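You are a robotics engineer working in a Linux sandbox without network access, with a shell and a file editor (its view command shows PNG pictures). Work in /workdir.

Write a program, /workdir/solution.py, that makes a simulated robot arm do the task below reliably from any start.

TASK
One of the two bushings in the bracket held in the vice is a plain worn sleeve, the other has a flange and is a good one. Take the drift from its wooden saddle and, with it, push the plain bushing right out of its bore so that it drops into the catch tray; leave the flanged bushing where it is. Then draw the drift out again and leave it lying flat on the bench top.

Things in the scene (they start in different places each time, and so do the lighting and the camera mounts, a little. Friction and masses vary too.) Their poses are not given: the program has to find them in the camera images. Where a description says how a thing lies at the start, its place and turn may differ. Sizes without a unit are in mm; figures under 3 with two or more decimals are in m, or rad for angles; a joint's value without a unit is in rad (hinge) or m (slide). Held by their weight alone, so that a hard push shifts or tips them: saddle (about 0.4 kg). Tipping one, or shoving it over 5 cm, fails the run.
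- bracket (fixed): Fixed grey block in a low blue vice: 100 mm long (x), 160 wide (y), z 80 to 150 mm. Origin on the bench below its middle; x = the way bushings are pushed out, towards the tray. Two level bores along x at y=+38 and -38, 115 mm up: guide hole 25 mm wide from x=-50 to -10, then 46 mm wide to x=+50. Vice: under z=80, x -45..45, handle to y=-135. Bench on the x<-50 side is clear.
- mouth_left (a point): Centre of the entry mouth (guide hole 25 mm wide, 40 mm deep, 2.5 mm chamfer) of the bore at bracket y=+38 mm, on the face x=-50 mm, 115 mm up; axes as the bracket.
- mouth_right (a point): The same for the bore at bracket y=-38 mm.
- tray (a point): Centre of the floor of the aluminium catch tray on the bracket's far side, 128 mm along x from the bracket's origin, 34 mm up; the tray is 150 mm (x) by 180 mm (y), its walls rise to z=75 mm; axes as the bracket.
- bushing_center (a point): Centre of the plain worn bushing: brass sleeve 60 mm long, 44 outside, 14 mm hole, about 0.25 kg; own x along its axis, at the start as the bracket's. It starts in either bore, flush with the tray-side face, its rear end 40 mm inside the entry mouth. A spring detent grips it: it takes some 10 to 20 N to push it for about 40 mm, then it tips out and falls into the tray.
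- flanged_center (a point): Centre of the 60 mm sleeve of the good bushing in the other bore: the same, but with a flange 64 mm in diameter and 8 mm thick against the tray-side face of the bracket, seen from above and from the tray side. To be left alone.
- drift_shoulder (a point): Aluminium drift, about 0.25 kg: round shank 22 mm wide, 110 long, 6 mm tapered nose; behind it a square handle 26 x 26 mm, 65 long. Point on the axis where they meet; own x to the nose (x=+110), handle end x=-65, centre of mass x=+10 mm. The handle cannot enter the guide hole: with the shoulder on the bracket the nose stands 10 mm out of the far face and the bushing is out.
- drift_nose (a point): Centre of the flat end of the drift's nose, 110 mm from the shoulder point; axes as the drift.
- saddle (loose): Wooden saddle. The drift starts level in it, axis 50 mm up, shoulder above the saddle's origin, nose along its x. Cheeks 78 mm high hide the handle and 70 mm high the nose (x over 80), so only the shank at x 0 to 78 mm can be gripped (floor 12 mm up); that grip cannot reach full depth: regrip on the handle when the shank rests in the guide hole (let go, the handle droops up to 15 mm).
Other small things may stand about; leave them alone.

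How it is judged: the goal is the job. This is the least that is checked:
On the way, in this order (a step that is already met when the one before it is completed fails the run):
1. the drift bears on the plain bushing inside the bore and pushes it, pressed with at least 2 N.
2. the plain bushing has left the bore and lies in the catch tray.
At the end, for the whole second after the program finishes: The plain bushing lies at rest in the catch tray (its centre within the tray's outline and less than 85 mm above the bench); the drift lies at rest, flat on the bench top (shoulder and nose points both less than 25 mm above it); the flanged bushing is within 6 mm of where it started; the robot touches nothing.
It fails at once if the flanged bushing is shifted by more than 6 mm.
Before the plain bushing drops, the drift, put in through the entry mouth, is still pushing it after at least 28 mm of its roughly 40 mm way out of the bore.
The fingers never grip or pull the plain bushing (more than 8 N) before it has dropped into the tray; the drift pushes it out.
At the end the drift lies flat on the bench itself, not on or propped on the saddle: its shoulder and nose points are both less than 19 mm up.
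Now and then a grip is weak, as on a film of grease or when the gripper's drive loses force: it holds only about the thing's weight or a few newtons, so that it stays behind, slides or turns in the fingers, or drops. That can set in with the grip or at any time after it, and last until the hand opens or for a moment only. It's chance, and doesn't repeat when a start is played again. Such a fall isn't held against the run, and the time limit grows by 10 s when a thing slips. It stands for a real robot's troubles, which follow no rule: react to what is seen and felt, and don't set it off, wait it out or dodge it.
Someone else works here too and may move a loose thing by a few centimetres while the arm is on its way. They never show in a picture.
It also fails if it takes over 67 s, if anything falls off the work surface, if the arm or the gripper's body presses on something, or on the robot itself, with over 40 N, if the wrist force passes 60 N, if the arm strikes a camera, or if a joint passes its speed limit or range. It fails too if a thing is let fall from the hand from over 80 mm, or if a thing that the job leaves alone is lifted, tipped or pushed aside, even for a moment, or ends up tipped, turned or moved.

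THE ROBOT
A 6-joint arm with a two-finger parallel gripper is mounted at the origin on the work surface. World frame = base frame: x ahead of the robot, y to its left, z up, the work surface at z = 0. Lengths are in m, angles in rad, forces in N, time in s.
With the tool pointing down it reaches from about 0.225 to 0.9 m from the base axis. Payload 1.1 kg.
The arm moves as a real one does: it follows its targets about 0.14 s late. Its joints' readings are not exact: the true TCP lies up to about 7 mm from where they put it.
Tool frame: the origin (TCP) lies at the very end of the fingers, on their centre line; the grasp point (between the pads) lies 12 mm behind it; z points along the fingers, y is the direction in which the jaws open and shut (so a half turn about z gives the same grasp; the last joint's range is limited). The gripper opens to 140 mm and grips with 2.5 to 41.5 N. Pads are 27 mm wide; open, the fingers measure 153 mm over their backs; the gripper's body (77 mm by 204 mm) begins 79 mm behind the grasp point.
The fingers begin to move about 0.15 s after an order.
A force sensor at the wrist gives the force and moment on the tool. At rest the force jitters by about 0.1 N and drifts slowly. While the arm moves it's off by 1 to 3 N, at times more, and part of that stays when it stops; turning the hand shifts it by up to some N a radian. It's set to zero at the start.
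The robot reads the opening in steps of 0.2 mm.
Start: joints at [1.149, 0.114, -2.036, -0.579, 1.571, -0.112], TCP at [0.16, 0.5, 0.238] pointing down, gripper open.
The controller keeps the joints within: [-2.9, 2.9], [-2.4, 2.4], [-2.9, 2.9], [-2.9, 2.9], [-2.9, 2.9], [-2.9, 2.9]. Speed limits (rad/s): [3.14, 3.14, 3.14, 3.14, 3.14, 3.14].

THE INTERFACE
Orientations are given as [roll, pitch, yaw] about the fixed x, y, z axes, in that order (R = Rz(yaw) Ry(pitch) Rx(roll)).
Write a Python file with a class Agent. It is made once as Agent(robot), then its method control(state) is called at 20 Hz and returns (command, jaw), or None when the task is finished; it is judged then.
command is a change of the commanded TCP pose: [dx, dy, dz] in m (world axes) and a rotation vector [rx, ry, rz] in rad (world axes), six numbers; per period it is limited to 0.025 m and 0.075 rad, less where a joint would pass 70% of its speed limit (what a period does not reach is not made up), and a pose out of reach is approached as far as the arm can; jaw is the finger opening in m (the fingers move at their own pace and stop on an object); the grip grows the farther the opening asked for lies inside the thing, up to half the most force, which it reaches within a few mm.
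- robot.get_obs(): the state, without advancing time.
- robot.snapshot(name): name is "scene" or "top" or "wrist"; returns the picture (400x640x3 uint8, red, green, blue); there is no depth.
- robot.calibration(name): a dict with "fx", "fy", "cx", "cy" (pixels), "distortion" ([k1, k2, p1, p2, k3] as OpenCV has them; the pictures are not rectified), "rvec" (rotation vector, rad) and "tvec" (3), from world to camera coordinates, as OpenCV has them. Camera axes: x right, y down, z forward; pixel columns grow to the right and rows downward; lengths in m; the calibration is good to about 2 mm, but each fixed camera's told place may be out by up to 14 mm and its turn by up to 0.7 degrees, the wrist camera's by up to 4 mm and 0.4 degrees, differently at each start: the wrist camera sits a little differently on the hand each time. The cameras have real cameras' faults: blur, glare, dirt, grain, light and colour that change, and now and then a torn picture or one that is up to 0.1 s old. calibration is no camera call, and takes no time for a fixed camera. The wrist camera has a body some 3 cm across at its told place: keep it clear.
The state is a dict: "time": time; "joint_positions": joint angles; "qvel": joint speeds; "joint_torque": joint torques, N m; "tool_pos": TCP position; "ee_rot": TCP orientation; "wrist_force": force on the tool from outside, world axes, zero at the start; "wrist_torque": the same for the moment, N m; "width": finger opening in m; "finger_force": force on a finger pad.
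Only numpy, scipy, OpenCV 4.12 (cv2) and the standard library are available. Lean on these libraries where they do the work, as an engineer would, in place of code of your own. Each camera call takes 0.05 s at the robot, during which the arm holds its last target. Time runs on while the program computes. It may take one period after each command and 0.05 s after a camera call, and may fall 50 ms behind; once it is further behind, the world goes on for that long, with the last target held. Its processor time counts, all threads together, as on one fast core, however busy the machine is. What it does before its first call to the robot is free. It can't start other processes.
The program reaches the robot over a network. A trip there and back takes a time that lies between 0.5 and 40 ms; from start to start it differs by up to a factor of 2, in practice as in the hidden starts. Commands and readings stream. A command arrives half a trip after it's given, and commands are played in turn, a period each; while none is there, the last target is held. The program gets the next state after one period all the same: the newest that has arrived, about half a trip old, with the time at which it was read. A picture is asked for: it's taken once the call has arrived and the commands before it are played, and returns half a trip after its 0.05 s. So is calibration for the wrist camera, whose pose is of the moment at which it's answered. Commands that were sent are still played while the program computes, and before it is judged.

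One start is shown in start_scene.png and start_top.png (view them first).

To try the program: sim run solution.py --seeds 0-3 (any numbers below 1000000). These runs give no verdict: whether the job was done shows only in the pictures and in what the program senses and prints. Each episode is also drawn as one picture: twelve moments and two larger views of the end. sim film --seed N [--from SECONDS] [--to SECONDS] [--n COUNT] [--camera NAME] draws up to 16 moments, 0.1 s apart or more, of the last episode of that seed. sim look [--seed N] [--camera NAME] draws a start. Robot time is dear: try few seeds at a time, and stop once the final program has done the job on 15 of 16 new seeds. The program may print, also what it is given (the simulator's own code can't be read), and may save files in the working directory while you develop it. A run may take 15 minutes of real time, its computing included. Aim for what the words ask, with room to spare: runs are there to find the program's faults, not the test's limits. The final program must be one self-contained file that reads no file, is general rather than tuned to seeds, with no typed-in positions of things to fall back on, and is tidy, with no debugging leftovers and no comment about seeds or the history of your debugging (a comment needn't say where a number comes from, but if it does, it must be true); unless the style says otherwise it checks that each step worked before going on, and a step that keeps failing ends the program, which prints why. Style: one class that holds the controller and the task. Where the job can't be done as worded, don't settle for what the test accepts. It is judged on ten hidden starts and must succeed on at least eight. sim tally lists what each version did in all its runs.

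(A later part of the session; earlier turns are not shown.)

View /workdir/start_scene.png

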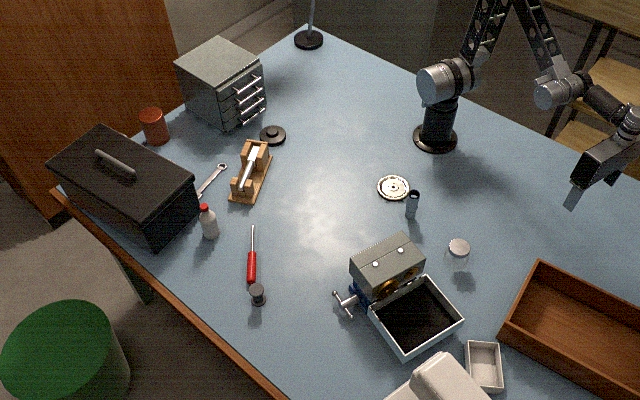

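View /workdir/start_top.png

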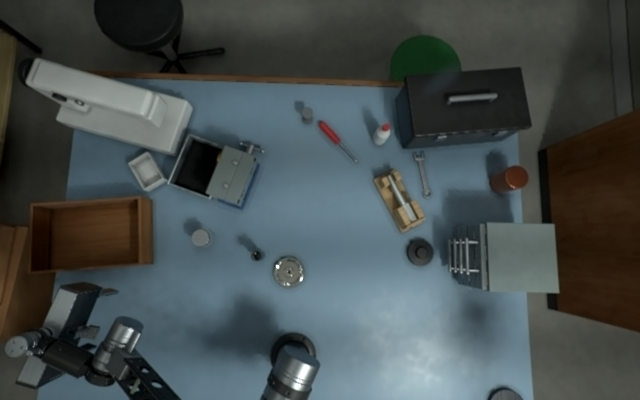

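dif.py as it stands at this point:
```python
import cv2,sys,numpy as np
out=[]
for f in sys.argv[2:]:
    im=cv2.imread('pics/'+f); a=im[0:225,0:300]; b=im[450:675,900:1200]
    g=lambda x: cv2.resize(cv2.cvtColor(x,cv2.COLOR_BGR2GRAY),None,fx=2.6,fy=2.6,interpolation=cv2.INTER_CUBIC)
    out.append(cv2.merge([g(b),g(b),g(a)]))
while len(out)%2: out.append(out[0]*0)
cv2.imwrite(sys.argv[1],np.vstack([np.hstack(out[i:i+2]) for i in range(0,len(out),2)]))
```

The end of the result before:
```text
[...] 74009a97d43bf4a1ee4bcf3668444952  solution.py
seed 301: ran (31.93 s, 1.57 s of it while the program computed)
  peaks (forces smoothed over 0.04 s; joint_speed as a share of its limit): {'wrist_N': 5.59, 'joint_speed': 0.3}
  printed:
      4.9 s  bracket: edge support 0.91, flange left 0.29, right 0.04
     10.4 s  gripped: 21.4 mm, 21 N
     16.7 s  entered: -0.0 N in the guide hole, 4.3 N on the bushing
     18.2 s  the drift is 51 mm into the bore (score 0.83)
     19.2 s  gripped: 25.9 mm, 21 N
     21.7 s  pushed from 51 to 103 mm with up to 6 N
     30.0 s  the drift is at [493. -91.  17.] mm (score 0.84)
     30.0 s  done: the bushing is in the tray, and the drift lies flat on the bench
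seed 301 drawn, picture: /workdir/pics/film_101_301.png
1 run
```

```bash
cd /workdir; sim run solution.py --seeds 500-503 | tee -a final3.txt
```

```text
seed 500: ran (42.84 s, 2.75 s of it while the program computed)
  peaks (forces smoothed over 0.04 s; joint_speed as a share of its limit): {'wrist_N': 12.89, 'joint_speed': 0.37}
  printed:
      4.6 s  bracket: edge support 0.91, flange left 0.26, right 0.03
     10.4 s  gripped: 21.4 mm, 21 N
     11.7 s  trouble: the drift did not come up with the hand
     17.0 s  the drift is at [ 453. -347.   51.] mm (score 0.59)
     21.0 s  gripped: 21.6 mm, 21 N
     27.9 s  entered: -0.3 N in the guide hole, 4.2 N on the bushing
     29.5 s  the drift is 51 mm into the bore (score 0.58)
     30.5 s  gripped: 25.9 mm, 21 N
     33.0 s  pushed from 53 to 104 mm with up to 5 N
     41.0 s  the drift is at [ 425. -103.   13.] mm (score 0.60)
     41.0 s  done: the bushing is in the tray, and the drift lies flat on the bench
seed 501: ran (31.47 s, 1.55 s of it while the program computed)
  peaks (forces smoothed over 0.04 s; joint_speed as a share of its limit): {'wrist_N': 11.75, 'joint_speed': 0.47}
  printed:
      5.0 s  bracket: edge support 0.93, flange left 0.09, right 0.30
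     10.3 s  gripped: 21.4 mm, 21 N
     16.5 s  entered: 0.4 N in the guide hole, 5.4 N on the bushing
     18.0 s  the drift is 51 mm into the bore (score 0.63)
     19.0 s  gripped: 25.9 mm, 21 N
     21.5 s  pushed from 52 to 104 mm with up to 6 N
     29.7 s  the drift is at [ 358. -105.   15.] mm (score 0.61)
     29.7 s  done: the bushing is in the tray, and the drift lies flat on the bench
seed 502: ran (33.17 s, 1.38 s of it while the program computed)
  peaks (forces smoothed over 0.04 s; joint_speed as a share of its limit): {'wrist_N': 7.14, 'joint_speed': 0.34}
  printed:
      4.5 s  bracket: edge support 0.90, flange left 0.11, right 0.32
     10.3 s  gripped: 21.4 mm, 21 N
     17.9 s  entered: 0.4 N in the guide hole, 4.1 N on the bushing
     19.4 s  the drift is 51 mm into the bore (score 0.78)
     20.4 s  gripped: 25.9 mm, 21 N
     22.9 s  pushed from 52 to 104 mm with up to 5 N
     31.3 s  the drift is at [462. -47.  16.] mm (score 0.83)
     31.3 s  done: the bushing is in the tray, and the drift lies flat on the bench
seed 503: ran (31.76 s, 1.43 s of it while the program computed)
  peaks (forces smoothed over 0.04 s; joint_speed as a share of its limit): {'wrist_N': 7.12, 'joint_speed': 0.33}
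  printed:
      4.9 s  bracket: edge support 0.90, flange left 0.07, right 0.31
     10.3 s  gripped: 21.4 mm, 21 N
     16.9 s  entered: 0.7 N in the guide hole, 6.3 N on the bushing
     18.5 s  the drift is 51 mm into the bore (score 0.59)
     19.4 s  gripped: 26.7 mm, 20 N
     21.9 s  pushed from 53 to 104 mm with up to 7 N
     29.9 s  the drift is at [ 433. -159.   17.] mm (score 0.79)
     29.9 s  done: the bushing is in the tray, and the drift lies flat on the bench
seed 500 drawn, picture: /workdir/pics/film_105_500.png
seed 501 drawn, picture: /workdir/pics/film_105_501.png
seed 502 drawn, picture: /workdir/pics/film_105_502.png
seed 503 drawn, picture: /workdir/pics/film_105_503.png
4 run
```

```bash
cd /workdir; sim run solution.py --seeds 504-507 | tee -a final3.txt
```

```text
seed 504: ran (32.03 s, 1.69 s of it while the program computed)
  peaks (forces smoothed over 0.04 s; joint_speed as a share of its limit): {'wrist_N': 8.35, 'joint_speed': 0.37}
  printed:
      5.0 s  bracket: edge support 0.90, flange left 0.05, right 0.30
     10.7 s  gripped: 21.4 mm, 21 N
     17.3 s  entered: 0.3 N in the guide hole, 3.9 N on the bushing
     18.9 s  the drift is 51 mm into the bore (score 0.65)
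     19.8 s  gripped: 26.1 mm, 21 N
     22.3 s  pushed from 53 to 104 mm with up to 5 N
     30.2 s  the drift is at [ 392. -177.   15.] mm (score 0.65)
     30.2 s  done: the bushing is in the tray, and the drift lies flat on the bench
seed 505: ran (33.03 s, 1.66 s of it while the program computed)
  peaks (forces smoothed over 0.04 s; joint_speed as a share of its limit): {'wrist_N': 5.52, 'joint_speed': 0.31}
  printed:
      5.1 s  bracket: edge support 0.95, flange left 0.26, right 0.05
     10.9 s  gripped: 21.4 mm, 21 N
     17.9 s  entered: 0.2 N in the guide hole, 4.7 N on the bushing
     19.5 s  the drift is 51 mm into the bore (score 0.63)
     20.4 s  gripped: 25.9 mm, 21 N
     22.9 s  pushed from 52 to 103 mm with up to 4 N
     31.1 s  the drift is at [554. -61.  16.] mm (score 0.75)
     31.1 s  done: the bushing is in the tray, and the drift lies flat on the bench
seed 506: ran (32.78 s, 1.52 s of it while the program computed)
  peaks (forces smoothed over 0.04 s; joint_speed as a share of its limit): {'wrist_N': 8.23, 'joint_speed': 0.5}
  printed:
      4.8 s  bracket: edge support 0.91, flange left 0.27, right 0.04
     10.6 s  gripped: 21.4 mm, 21 N
     17.4 s  entered: 0.2 N in the guide hole, 5.1 N on the bushing
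     19.0 s  the drift is 49 mm into the bore (score 0.46)
     19.9 s  gripped: 25.9 mm, 21 N
     22.4 s  pushed from 49 to 103 mm with up to 6 N
     31.0 s  the drift is at [ 313. -169.   16.] mm (score 0.68)
     31.0 s  done: the bushing is in the tray, and the drift lies flat on the bench
seed 507: ran (32.17 s, 1.58 s of it while the program computed)
  peaks (forces smoothed over 0.04 s; joint_speed as a share of its limit): {'wrist_N': 6.45, 'joint_speed': 0.41}
  printed:
      4.9 s  bracket: edge support 0.88, flange left 0.25, right 0.04
     10.5 s  gripped: 21.4 mm, 21 N
     16.8 s  entered: 0.4 N in the guide hole, 6.2 N on the bushing
     18.4 s  the drift is 47 mm into the bore (score 0.74)
     19.3 s  gripped: 25.9 mm, 21 N
     22.0 s  pushed from 46 to 103 mm with up to 7 N
     30.4 s  the drift is at [ 415. -104.   15.] mm (score 0.74)
     30.4 s  done: the bushing is in the tray, and the drift lies flat on the bench
seed 504 drawn, picture: /workdir/pics/film_109_504.png
seed 505 drawn, picture: /workdir/pics/film_109_505.png
seed 506 drawn, picture: /workdir/pics/film_109_506.png
seed 507 drawn, picture: /workdir/pics/film_109_507.png
4 run
```

```bash
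cd /workdir; sim run solution.py --seeds 508-511 | tee -a final3.txt
```

```text
seed 508: ran (31.88 s, 1.52 s of it while the program computed)
  peaks (forces smoothed over 0.04 s; joint_speed as a share of its limit): {'wrist_N': 9.31, 'joint_speed': 0.32}
  printed:
      5.0 s  bracket: edge support 0.89, flange left 0.06, right 0.33
     10.6 s  gripped: 21.6 mm, 21 N
     17.3 s  entered: 0.8 N in the guide hole, 5.3 N on the bushing
     18.9 s  the drift is 50 mm into the bore (score 0.65)
     19.8 s  gripped: 26.5 mm, 20 N
     22.3 s  pushed from 52 to 104 mm with up to 6 N
     30.0 s  the drift is at [471. -78.  17.] mm (score 0.72)
     30.0 s  done: the bushing is in the tray, and the drift lies flat on the bench
seed 509: ran (31.34 s, 1.46 s of it while the program computed)
  peaks (forces smoothed over 0.04 s; joint_speed as a share of its limit): {'wrist_N': 7.54, 'joint_speed': 0.34}
  printed:
      4.6 s  bracket: edge support 0.89, flange left 0.08, right 0.28
     10.1 s  gripped: 21.6 mm, 21 N
     16.8 s  entered: 0.5 N in the guide hole, 5.4 N on the bushing
     18.3 s  the drift is 50 mm into the bore (score 0.61)
     19.2 s  gripped: 26.7 mm, 20 N
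     21.7 s  pushed from 51 to 104 mm with up to 6 N
     29.6 s  the drift is at [459. -14.  16.] mm (score 0.76)
     29.6 s  done: the bushing is in the tray, and the drift lies flat on the bench
seed 510: ran (35.36 s, 1.55 s of it while the program computed)
  peaks (forces smoothed over 0.04 s; joint_speed as a share of its limit): {'wrist_N': 6.55, 'joint_speed': 0.38}
  printed:
      5.1 s  bracket: edge support 0.86, flange left 0.24, right 0.03
     10.5 s  gripped: 21.4 mm, 21 N
     16.5 s  by touch, the drift has turned -3 degrees in the fingers
     20.0 s  entered: 0.6 N in the guide hole, 6.4 N on the bushing
     21.6 s  the drift is 50 mm into the bore (score 0.67)
     22.5 s  gripped: 26.1 mm, 20 N
     25.0 s  pushed from 51 to 104 mm with up to 6 N
     33.5 s  the drift is at [419. -92.  17.] mm (score 0.84)
     33.5 s  done: the bushing is in the tray, and the drift lies flat on the bench
seed 511: ran (32.57 s, 1.5 s of it while the program computed)
  peaks (forces smoothed over 0.04 s; joint_speed as a share of its limit): {'wrist_N': 6.56, 'joint_speed': 0.29}
  printed:
      4.8 s  bracket: edge support 0.86, flange left 0.24, right 0.03
     10.6 s  gripped: 21.6 mm, 21 N
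     17.7 s  entered: 0.5 N in the guide hole, 6.6 N on the bushing
     19.3 s  the drift is 47 mm into the bore (score 0.72)
     20.1 s  gripped: 25.9 mm, 21 N
     22.8 s  pushed from 45 to 102 mm with up to 7 N
     30.8 s  the drift is at [581.  -3.  16.] mm (score 0.80)
     30.8 s  done: the bushing is in the tray, and the drift lies flat on the bench
seed 508 drawn, picture: /workdir/pics/film_113_508.png
seed 509 drawn, picture: /workdir/pics/film_113_509.png
seed 510 drawn, picture: /workdir/pics/film_113_510.png
seed 511 drawn, picture: /workdir/pics/film_113_511.png
4 run
```

```bash
cd /workdir; sim run solution.py --seeds 512-515 | tee -a final3.txt; sim tally | tail -12; md5sum solution.py
python3 - <<'E'
import cv2,glob,numpy as np
I=[]
for k in range(500,516):
    f=sorted(glob.glob(f'/workdir/pics/film_*_{k}.png'))[-1]; im=cv2.imread(f)
    t=np.hstack([im[675:,100:450],im[760:1060,690:1140][:450] if 0 else cv2.resize(im[760:1060,690:1090],(600,450))]); cv2.putText(t,str(k),(5,30),0,1,(0,255,255),2); I.append(cv2.resize(t,None,fx=.7,fy=.7,interpolation=cv2.INTER_AREA))
for j in range(2):
    J=I[8*j:8*j+8]; cv2.imwrite(f'/workdir/end{j}.png',np.vstack([np.hstack(J[i:i+2]) for i in range(0,8,2)]))
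E
```

View /workdir/end0.png

View /workdir/end1.png

```text
seed 512: ran (44.73 s, 1.88 s of it while the program computed)
  peaks (forces smoothed over 0.04 s; joint_speed as a share of its limit): {'wrist_N': 6.44, 'joint_speed': 0.29}
  printed:
      4.6 s  bracket: edge support 0.81, flange left 0.08, right 0.35
     10.6 s  gripped: 21.6 mm, 15 N
     12.1 s  trouble: the drift did not come up with the hand
     14.7 s  the drift is at [ 496. -375.   53.] mm (score 0.79)
     18.5 s  gripped: 21.4 mm, 21 N
     25.7 s  by touch, the drift has turned -5 degrees in the fingers
     29.2 s  entered: 0.6 N in the guide hole, 6.1 N on the bushing
     30.8 s  the drift is 50 mm into the bore (score 0.58)
     31.7 s  gripped: 27.3 mm, 20 N
     34.3 s  pushed from 51 to 104 mm with up to 6 N
     42.9 s  the drift is at [ 501. -166.   15.] mm (score 0.81)
     42.9 s  done: the bushing is in the tray, and the drift lies flat on the bench
seed 513: ran (34.82 s, 2.24 s of it while the program computed)
  peaks (forces smoothed over 0.04 s; joint_speed as a share of its limit): {'wrist_N': 5.93, 'joint_speed': 0.31}
  printed:
      4.7 s  bracket: edge support 0.72, flange left 0.19, right 0.04
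     10.2 s  gripped: 21.4 mm, 21 N
     16.7 s  entered: 0.3 N in the guide hole, 5.7 N on the bushing
     18.3 s  the drift is 51 mm into the bore (score 0.64)
     19.2 s  gripped: 26.1 mm, 21 N
     21.7 s  pushed from 52 to 104 mm with up to 6 N
     32.8 s  the drift is at [ 474. -101.   16.] mm (score 0.57)
     32.8 s  done: the bushing is in the tray, and the drift lies flat on the bench
seed 514: ran (32.13 s, 1.48 s of it while the program computed)
  peaks (forces smoothed over 0.04 s; joint_speed as a share of its limit): {'wrist_N': 6.26, 'joint_speed': 0.34}
  printed:
      4.6 s  bracket: edge support 0.76, flange left 0.24, right 0.04
     10.2 s  gripped: 21.6 mm, 21 N
     17.1 s  entered: -0.3 N in the guide hole, 5.8 N on the bushing
     18.7 s  the drift is 51 mm into the bore (score 0.76)
     19.6 s  gripped: 25.9 mm, 21 N
     22.1 s  pushed from 53 to 104 mm with up to 6 N
     30.3 s  the drift is at [454. -87.  15.] mm (score 0.80)
     30.3 s  done: the bushing is in the tray, and the drift lies flat on the bench
seed 515: ran (32.57 s, 1.55 s of it while the program computed)
  peaks (forces smoothed over 0.04 s; joint_speed as a share of its limit): {'wrist_N': 6.54, 'joint_speed': 0.33}
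  printed:
      5.3 s  bracket: edge support 0.74, flange left 0.05, right 0.31
     11.0 s  gripped: 21.4 mm, 21 N
     17.5 s  entered: 0.1 N in the guide hole, 6.2 N on the bushing
     19.1 s  the drift is 49 mm into the bore (score 0.73)
     20.0 s  gripped: 26.1 mm, 20 N
     22.5 s  pushed from 49 to 103 mm with up to 7 N
     30.7 s  the drift is at [ 482. -196.   15.] mm (score 0.80)
     30.7 s  done: the bushing is in the tray, and the drift lies flat on the bench
seed 512 drawn, picture: /workdir/pics/film_117_512.png
seed 513 drawn, picture: /workdir/pics/film_117_513.png
seed 514 drawn, picture: /workdir/pics/film_117_514.png
seed 515 drawn, picture: /workdir/pics/film_117_515.png
4 run
version 19, solution.py: 4 runs, on seeds 100-103; peak wrist force 22 N, highest fall 25 mm, largest shift of a thing to be left alone 0 mm
version 20, dev.py: 2 runs, on seeds 102-103; peak wrist force 11 N, highest fall 23 mm, largest shift of a thing to be left alone 0 mm
version 21, dev.py: 2 runs, on seeds 1,9; peak wrist force 6 N, highest fall 21 mm, largest shift of a thing to be left alone 0 mm
version 22, solution.py: 8 runs, on seeds 200-207; peak wrist force 16 N, highest fall 27 mm, largest shift of a thing to be left alone 1 mm
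version 23, dev.py: 2 runs, on seeds 200,203; peak wrist force 24 N, highest fall 24 mm, largest shift of a thing to be left alone 0 mm
version 24, dev.py: 1 runs, on seeds 203; peak wrist force 8 N, highest fall 17 mm, largest shift of a thing to be left alone 0 mm
version 25, dev.py: 1 runs, on seeds 201; peak wrist force 22 N, highest fall 24 mm, largest shift of a thing to be left alone 0 mm
version 26, dev.py: 2 runs, on seeds 9,201; peak wrist force 22 N, highest fall 21 mm, largest shift of a thing to be left alone 0 mm
version 27, solution.py: 4 runs, on seeds 300-303; peak wrist force 20 N, highest fall 27 mm, largest shift of a thing to be left alone 20 mm
version 28, dev.py: 1 runs, on seeds 301; peak wrist force 1 N, highest fall 0 mm, largest shift of a thing to be left alone 0 mm
version 29, probe4.py: 24 runs, on seeds 400-423; peak wrist force 0 N, highest fall 0 mm, largest shift of a thing to be left alone 0 mm
version 30, solution.py as it stands: 17 runs, on seeds 301,500-515; peak wrist force 13 N, highest fall 26 mm, largest shift of a thing to be left alone 2 mm
74009a97d43bf4a1ee4bcf3668444952  solution.py
```

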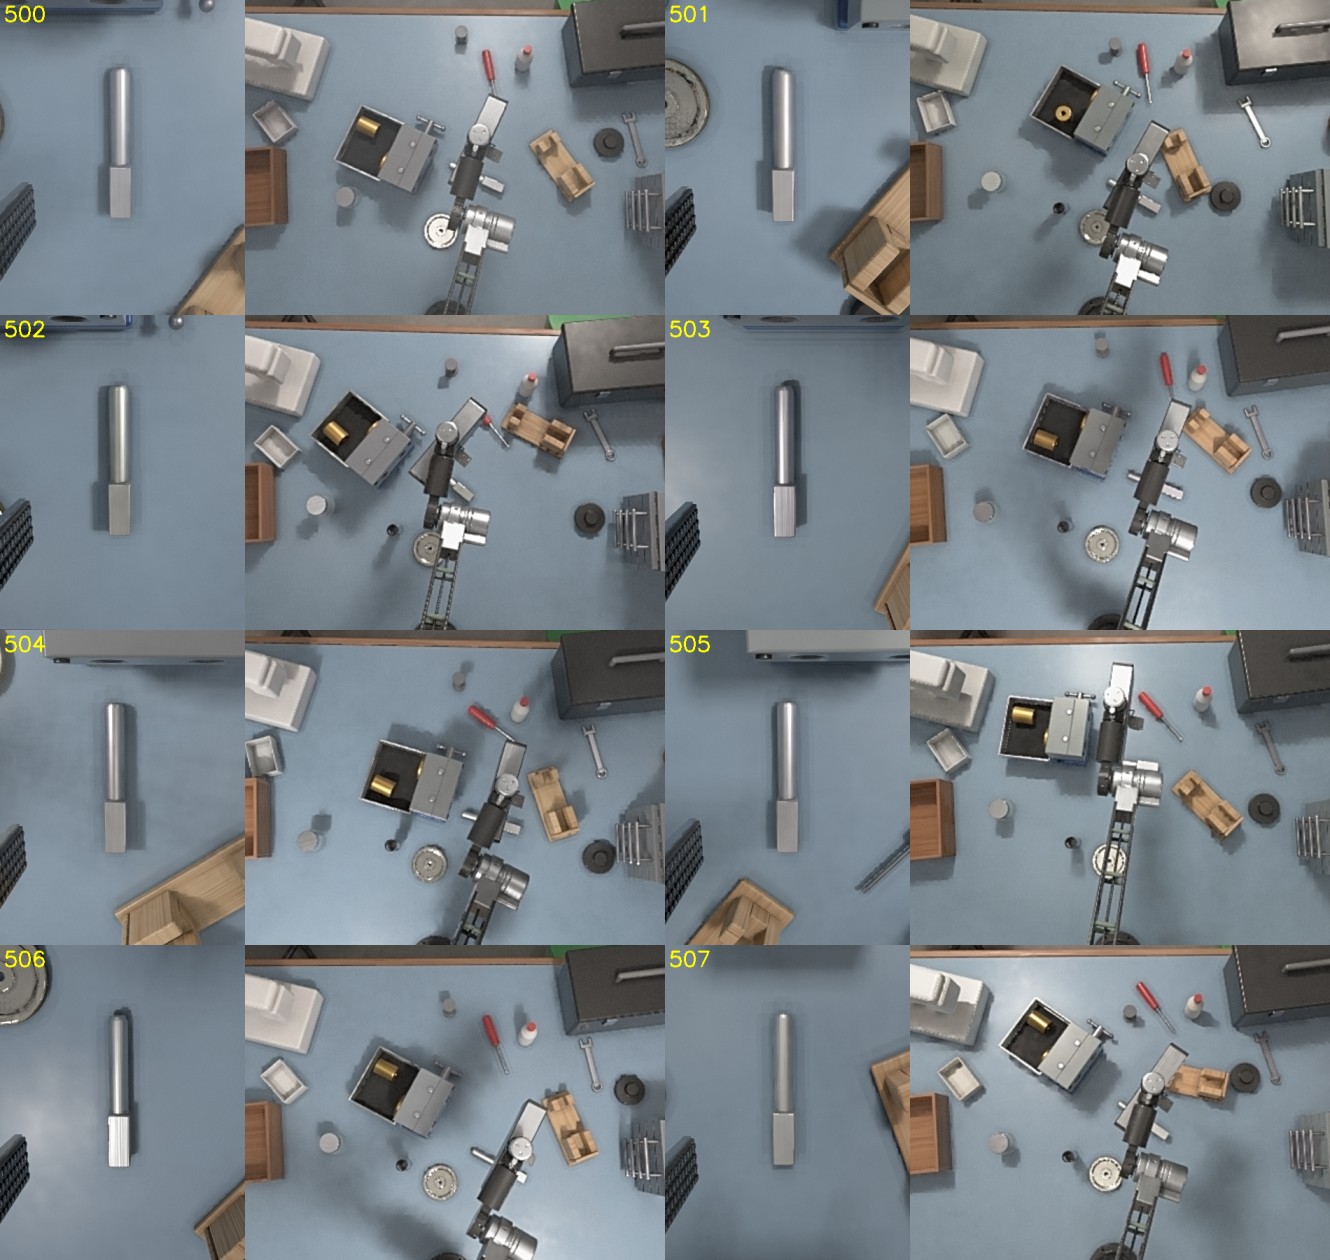

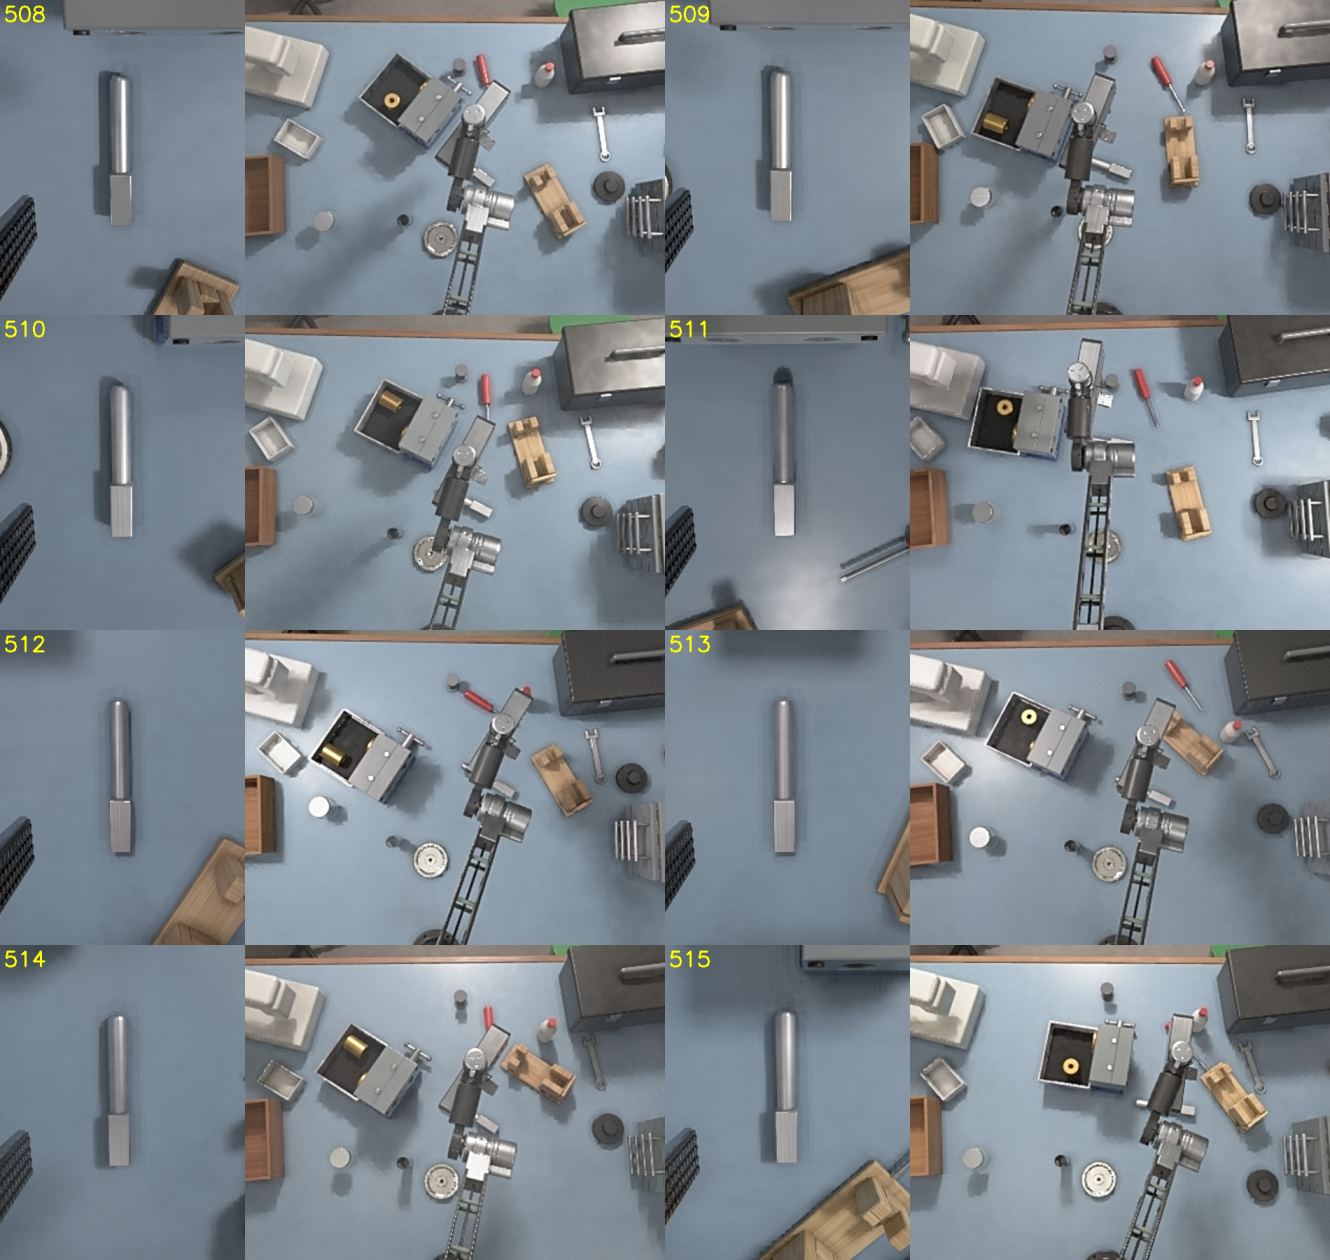

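```bash
cd /workdir; python3 dif.py dif.png film_75_300.png film_75_301.png film_75_302.png film_75_303.png film_105_500.png film_117_512.png; sim film --seed 300 --from 9.5 --to 19 --n 16 --camera wrist
```

View /workdir/dif.png

```text
picture: /workdir/pics/part_6_300.png
```

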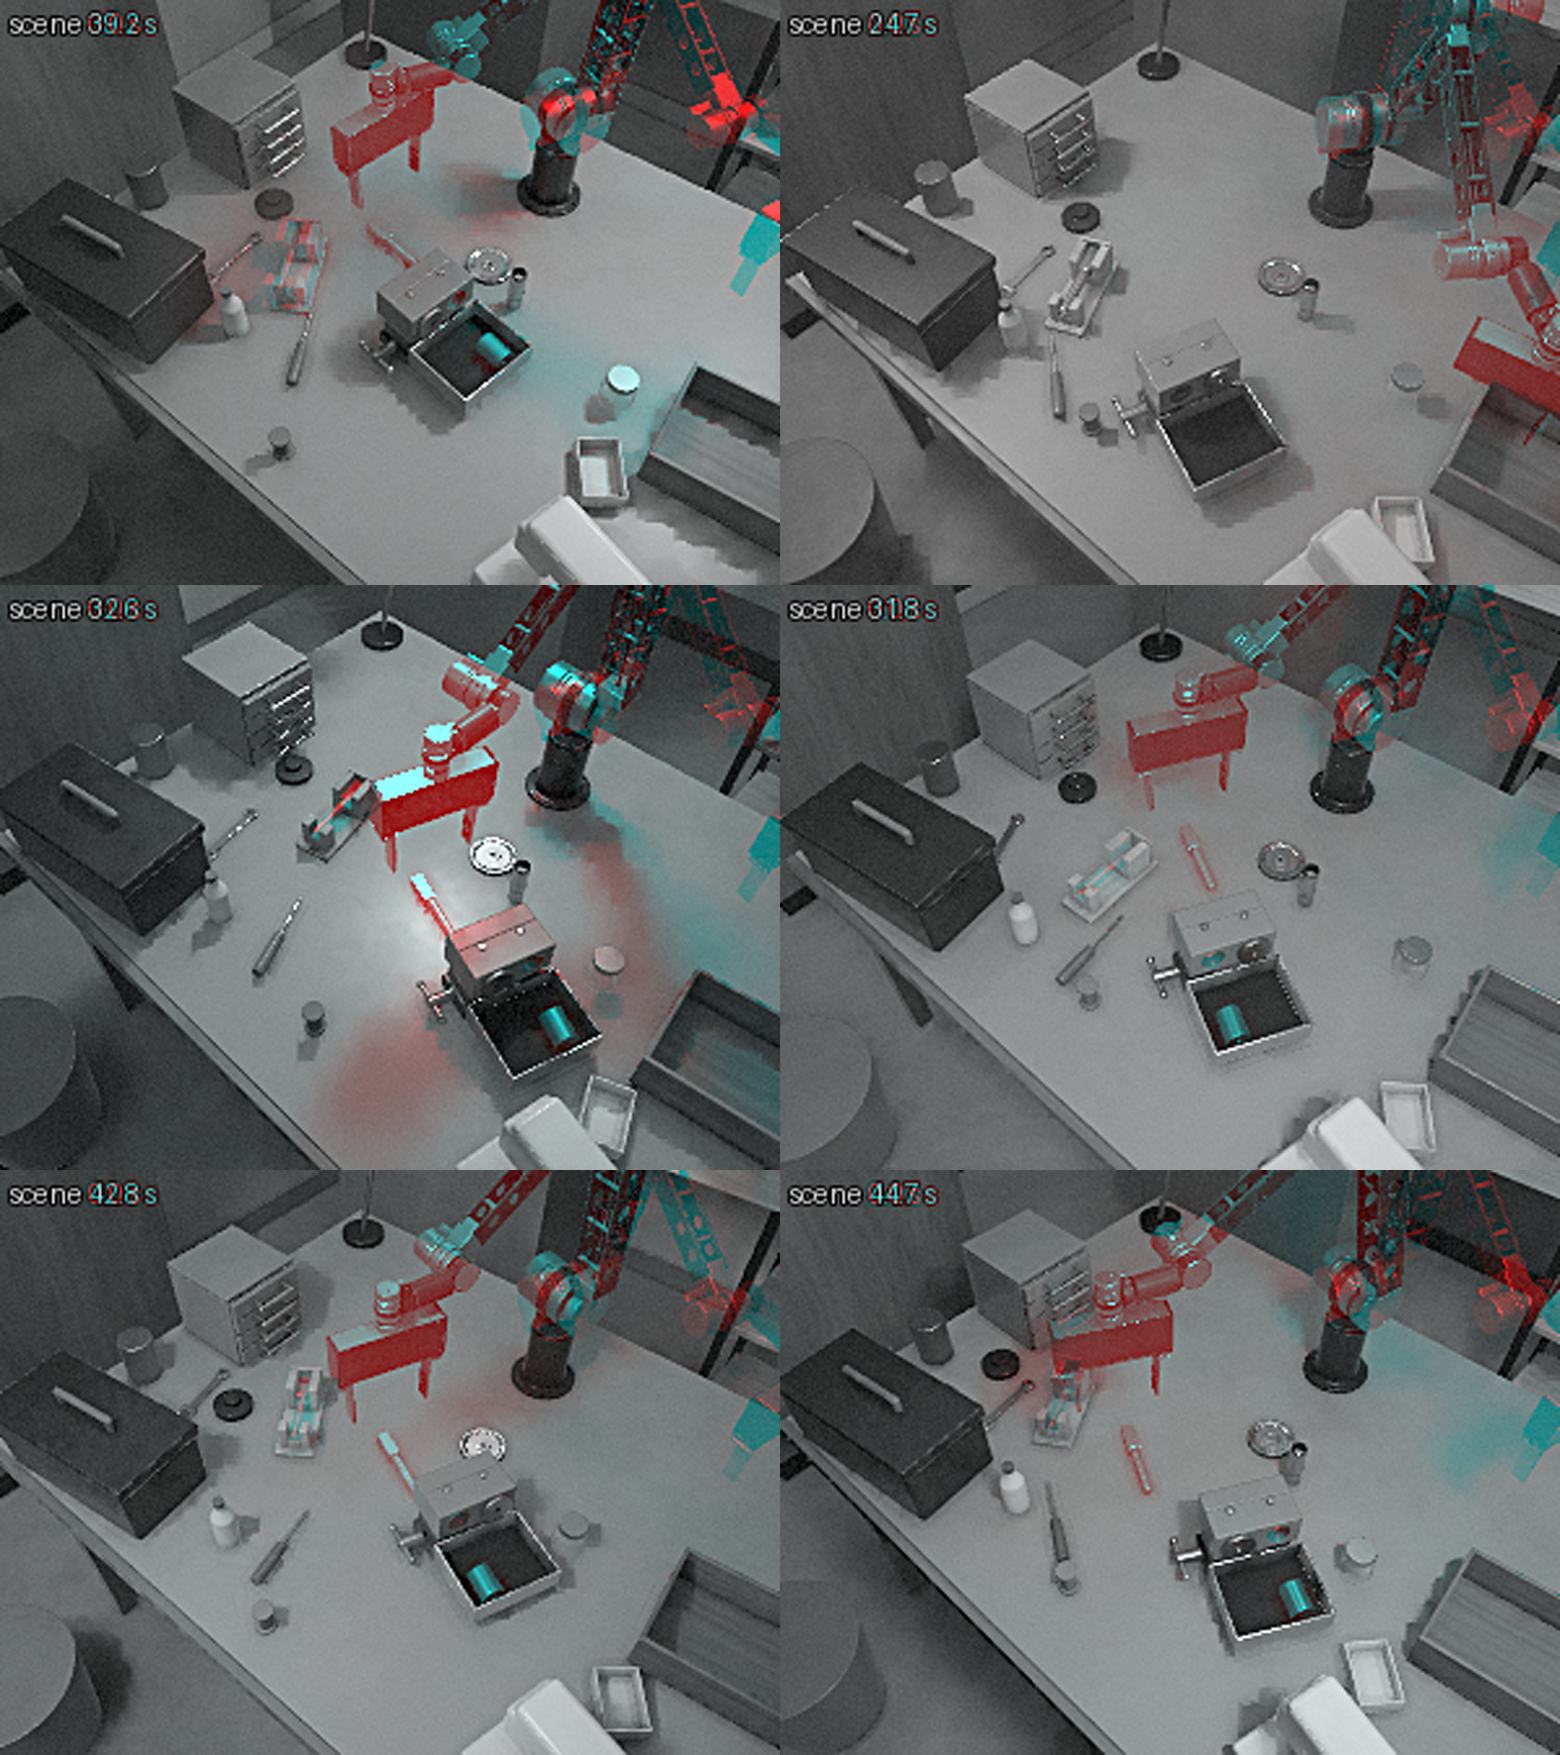

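View /workdir/pics/part_6_300.png

```bash
cd /workdir; sim film --seed 300 --from 0 --to 24 --n 16 --camera top
```

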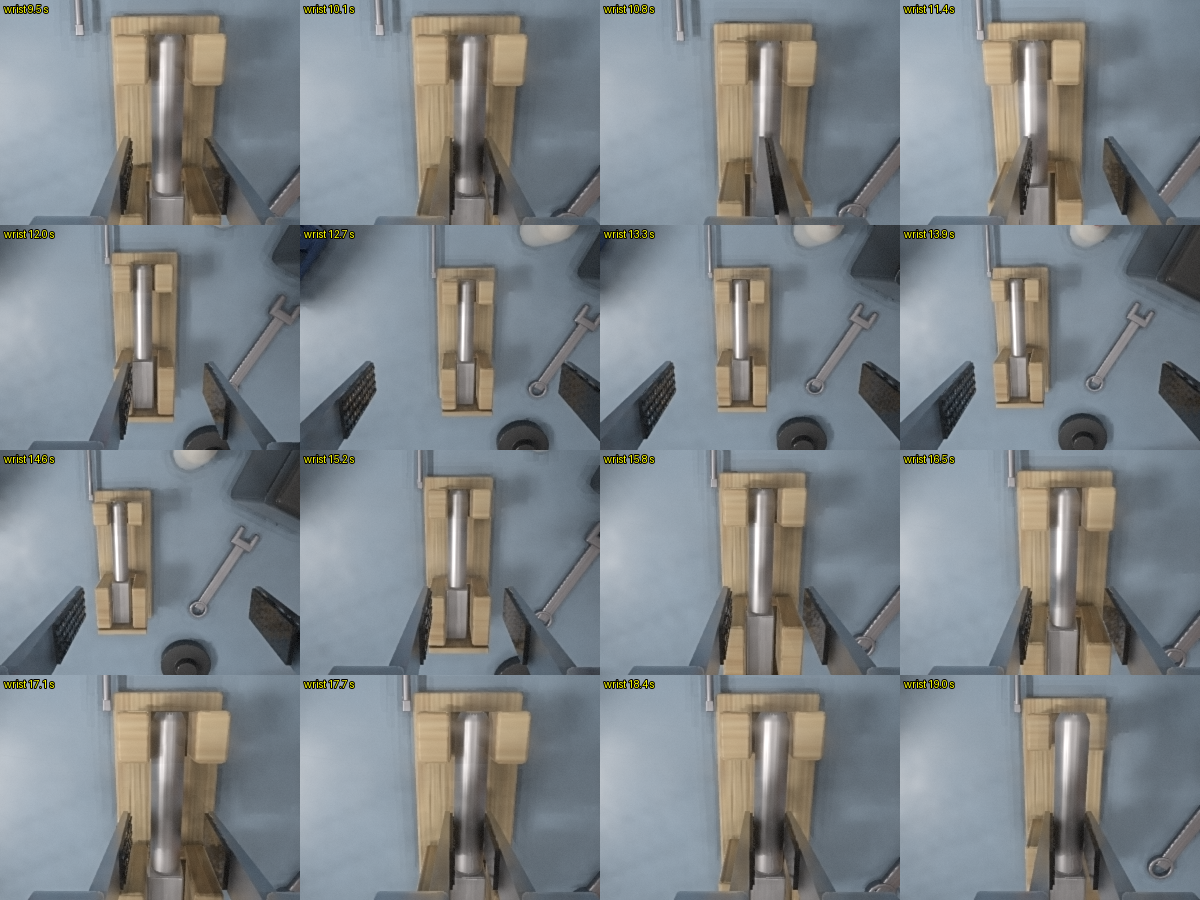

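```text
picture: /workdir/pics/part_7_300.png
```

```bash
cd /workdir; md5sum solution.py; python3 -m py_compile solution.py && echo compiles; grep -nEi "seed|debug|open\(|pickle|todo" solution.py; grep -c "done: the bushing is in the tray" final3.txt; grep -E "^seed .*ran|peaks" final3.txt | paste - - | awk '{print $2,$4,$(NF-2),$NF}'
```

```text
74009a97d43bf4a1ee4bcf3668444952  solution.py
compiles
17
301: (31.93 5.59, 0.3}
500: (42.84 12.89, 0.37}
501: (31.47 11.75, 0.47}
502: (33.17 7.14, 0.34}
503: (31.76 7.12, 0.33}
504: (32.03 8.35, 0.37}
505: (33.03 5.52, 0.31}
506: (32.78 8.23, 0.5}
507: (32.17 6.45, 0.41}
508: (31.88 9.31, 0.32}
509: (31.34 7.54, 0.34}
510: (35.36 6.55, 0.38}
511: (32.57 6.56, 0.29}
512: (44.73 6.44, 0.29}
513: (34.82 5.93, 0.31}
514: (32.13 6.26, 0.34}
515: (32.57 6.54, 0.33}
```

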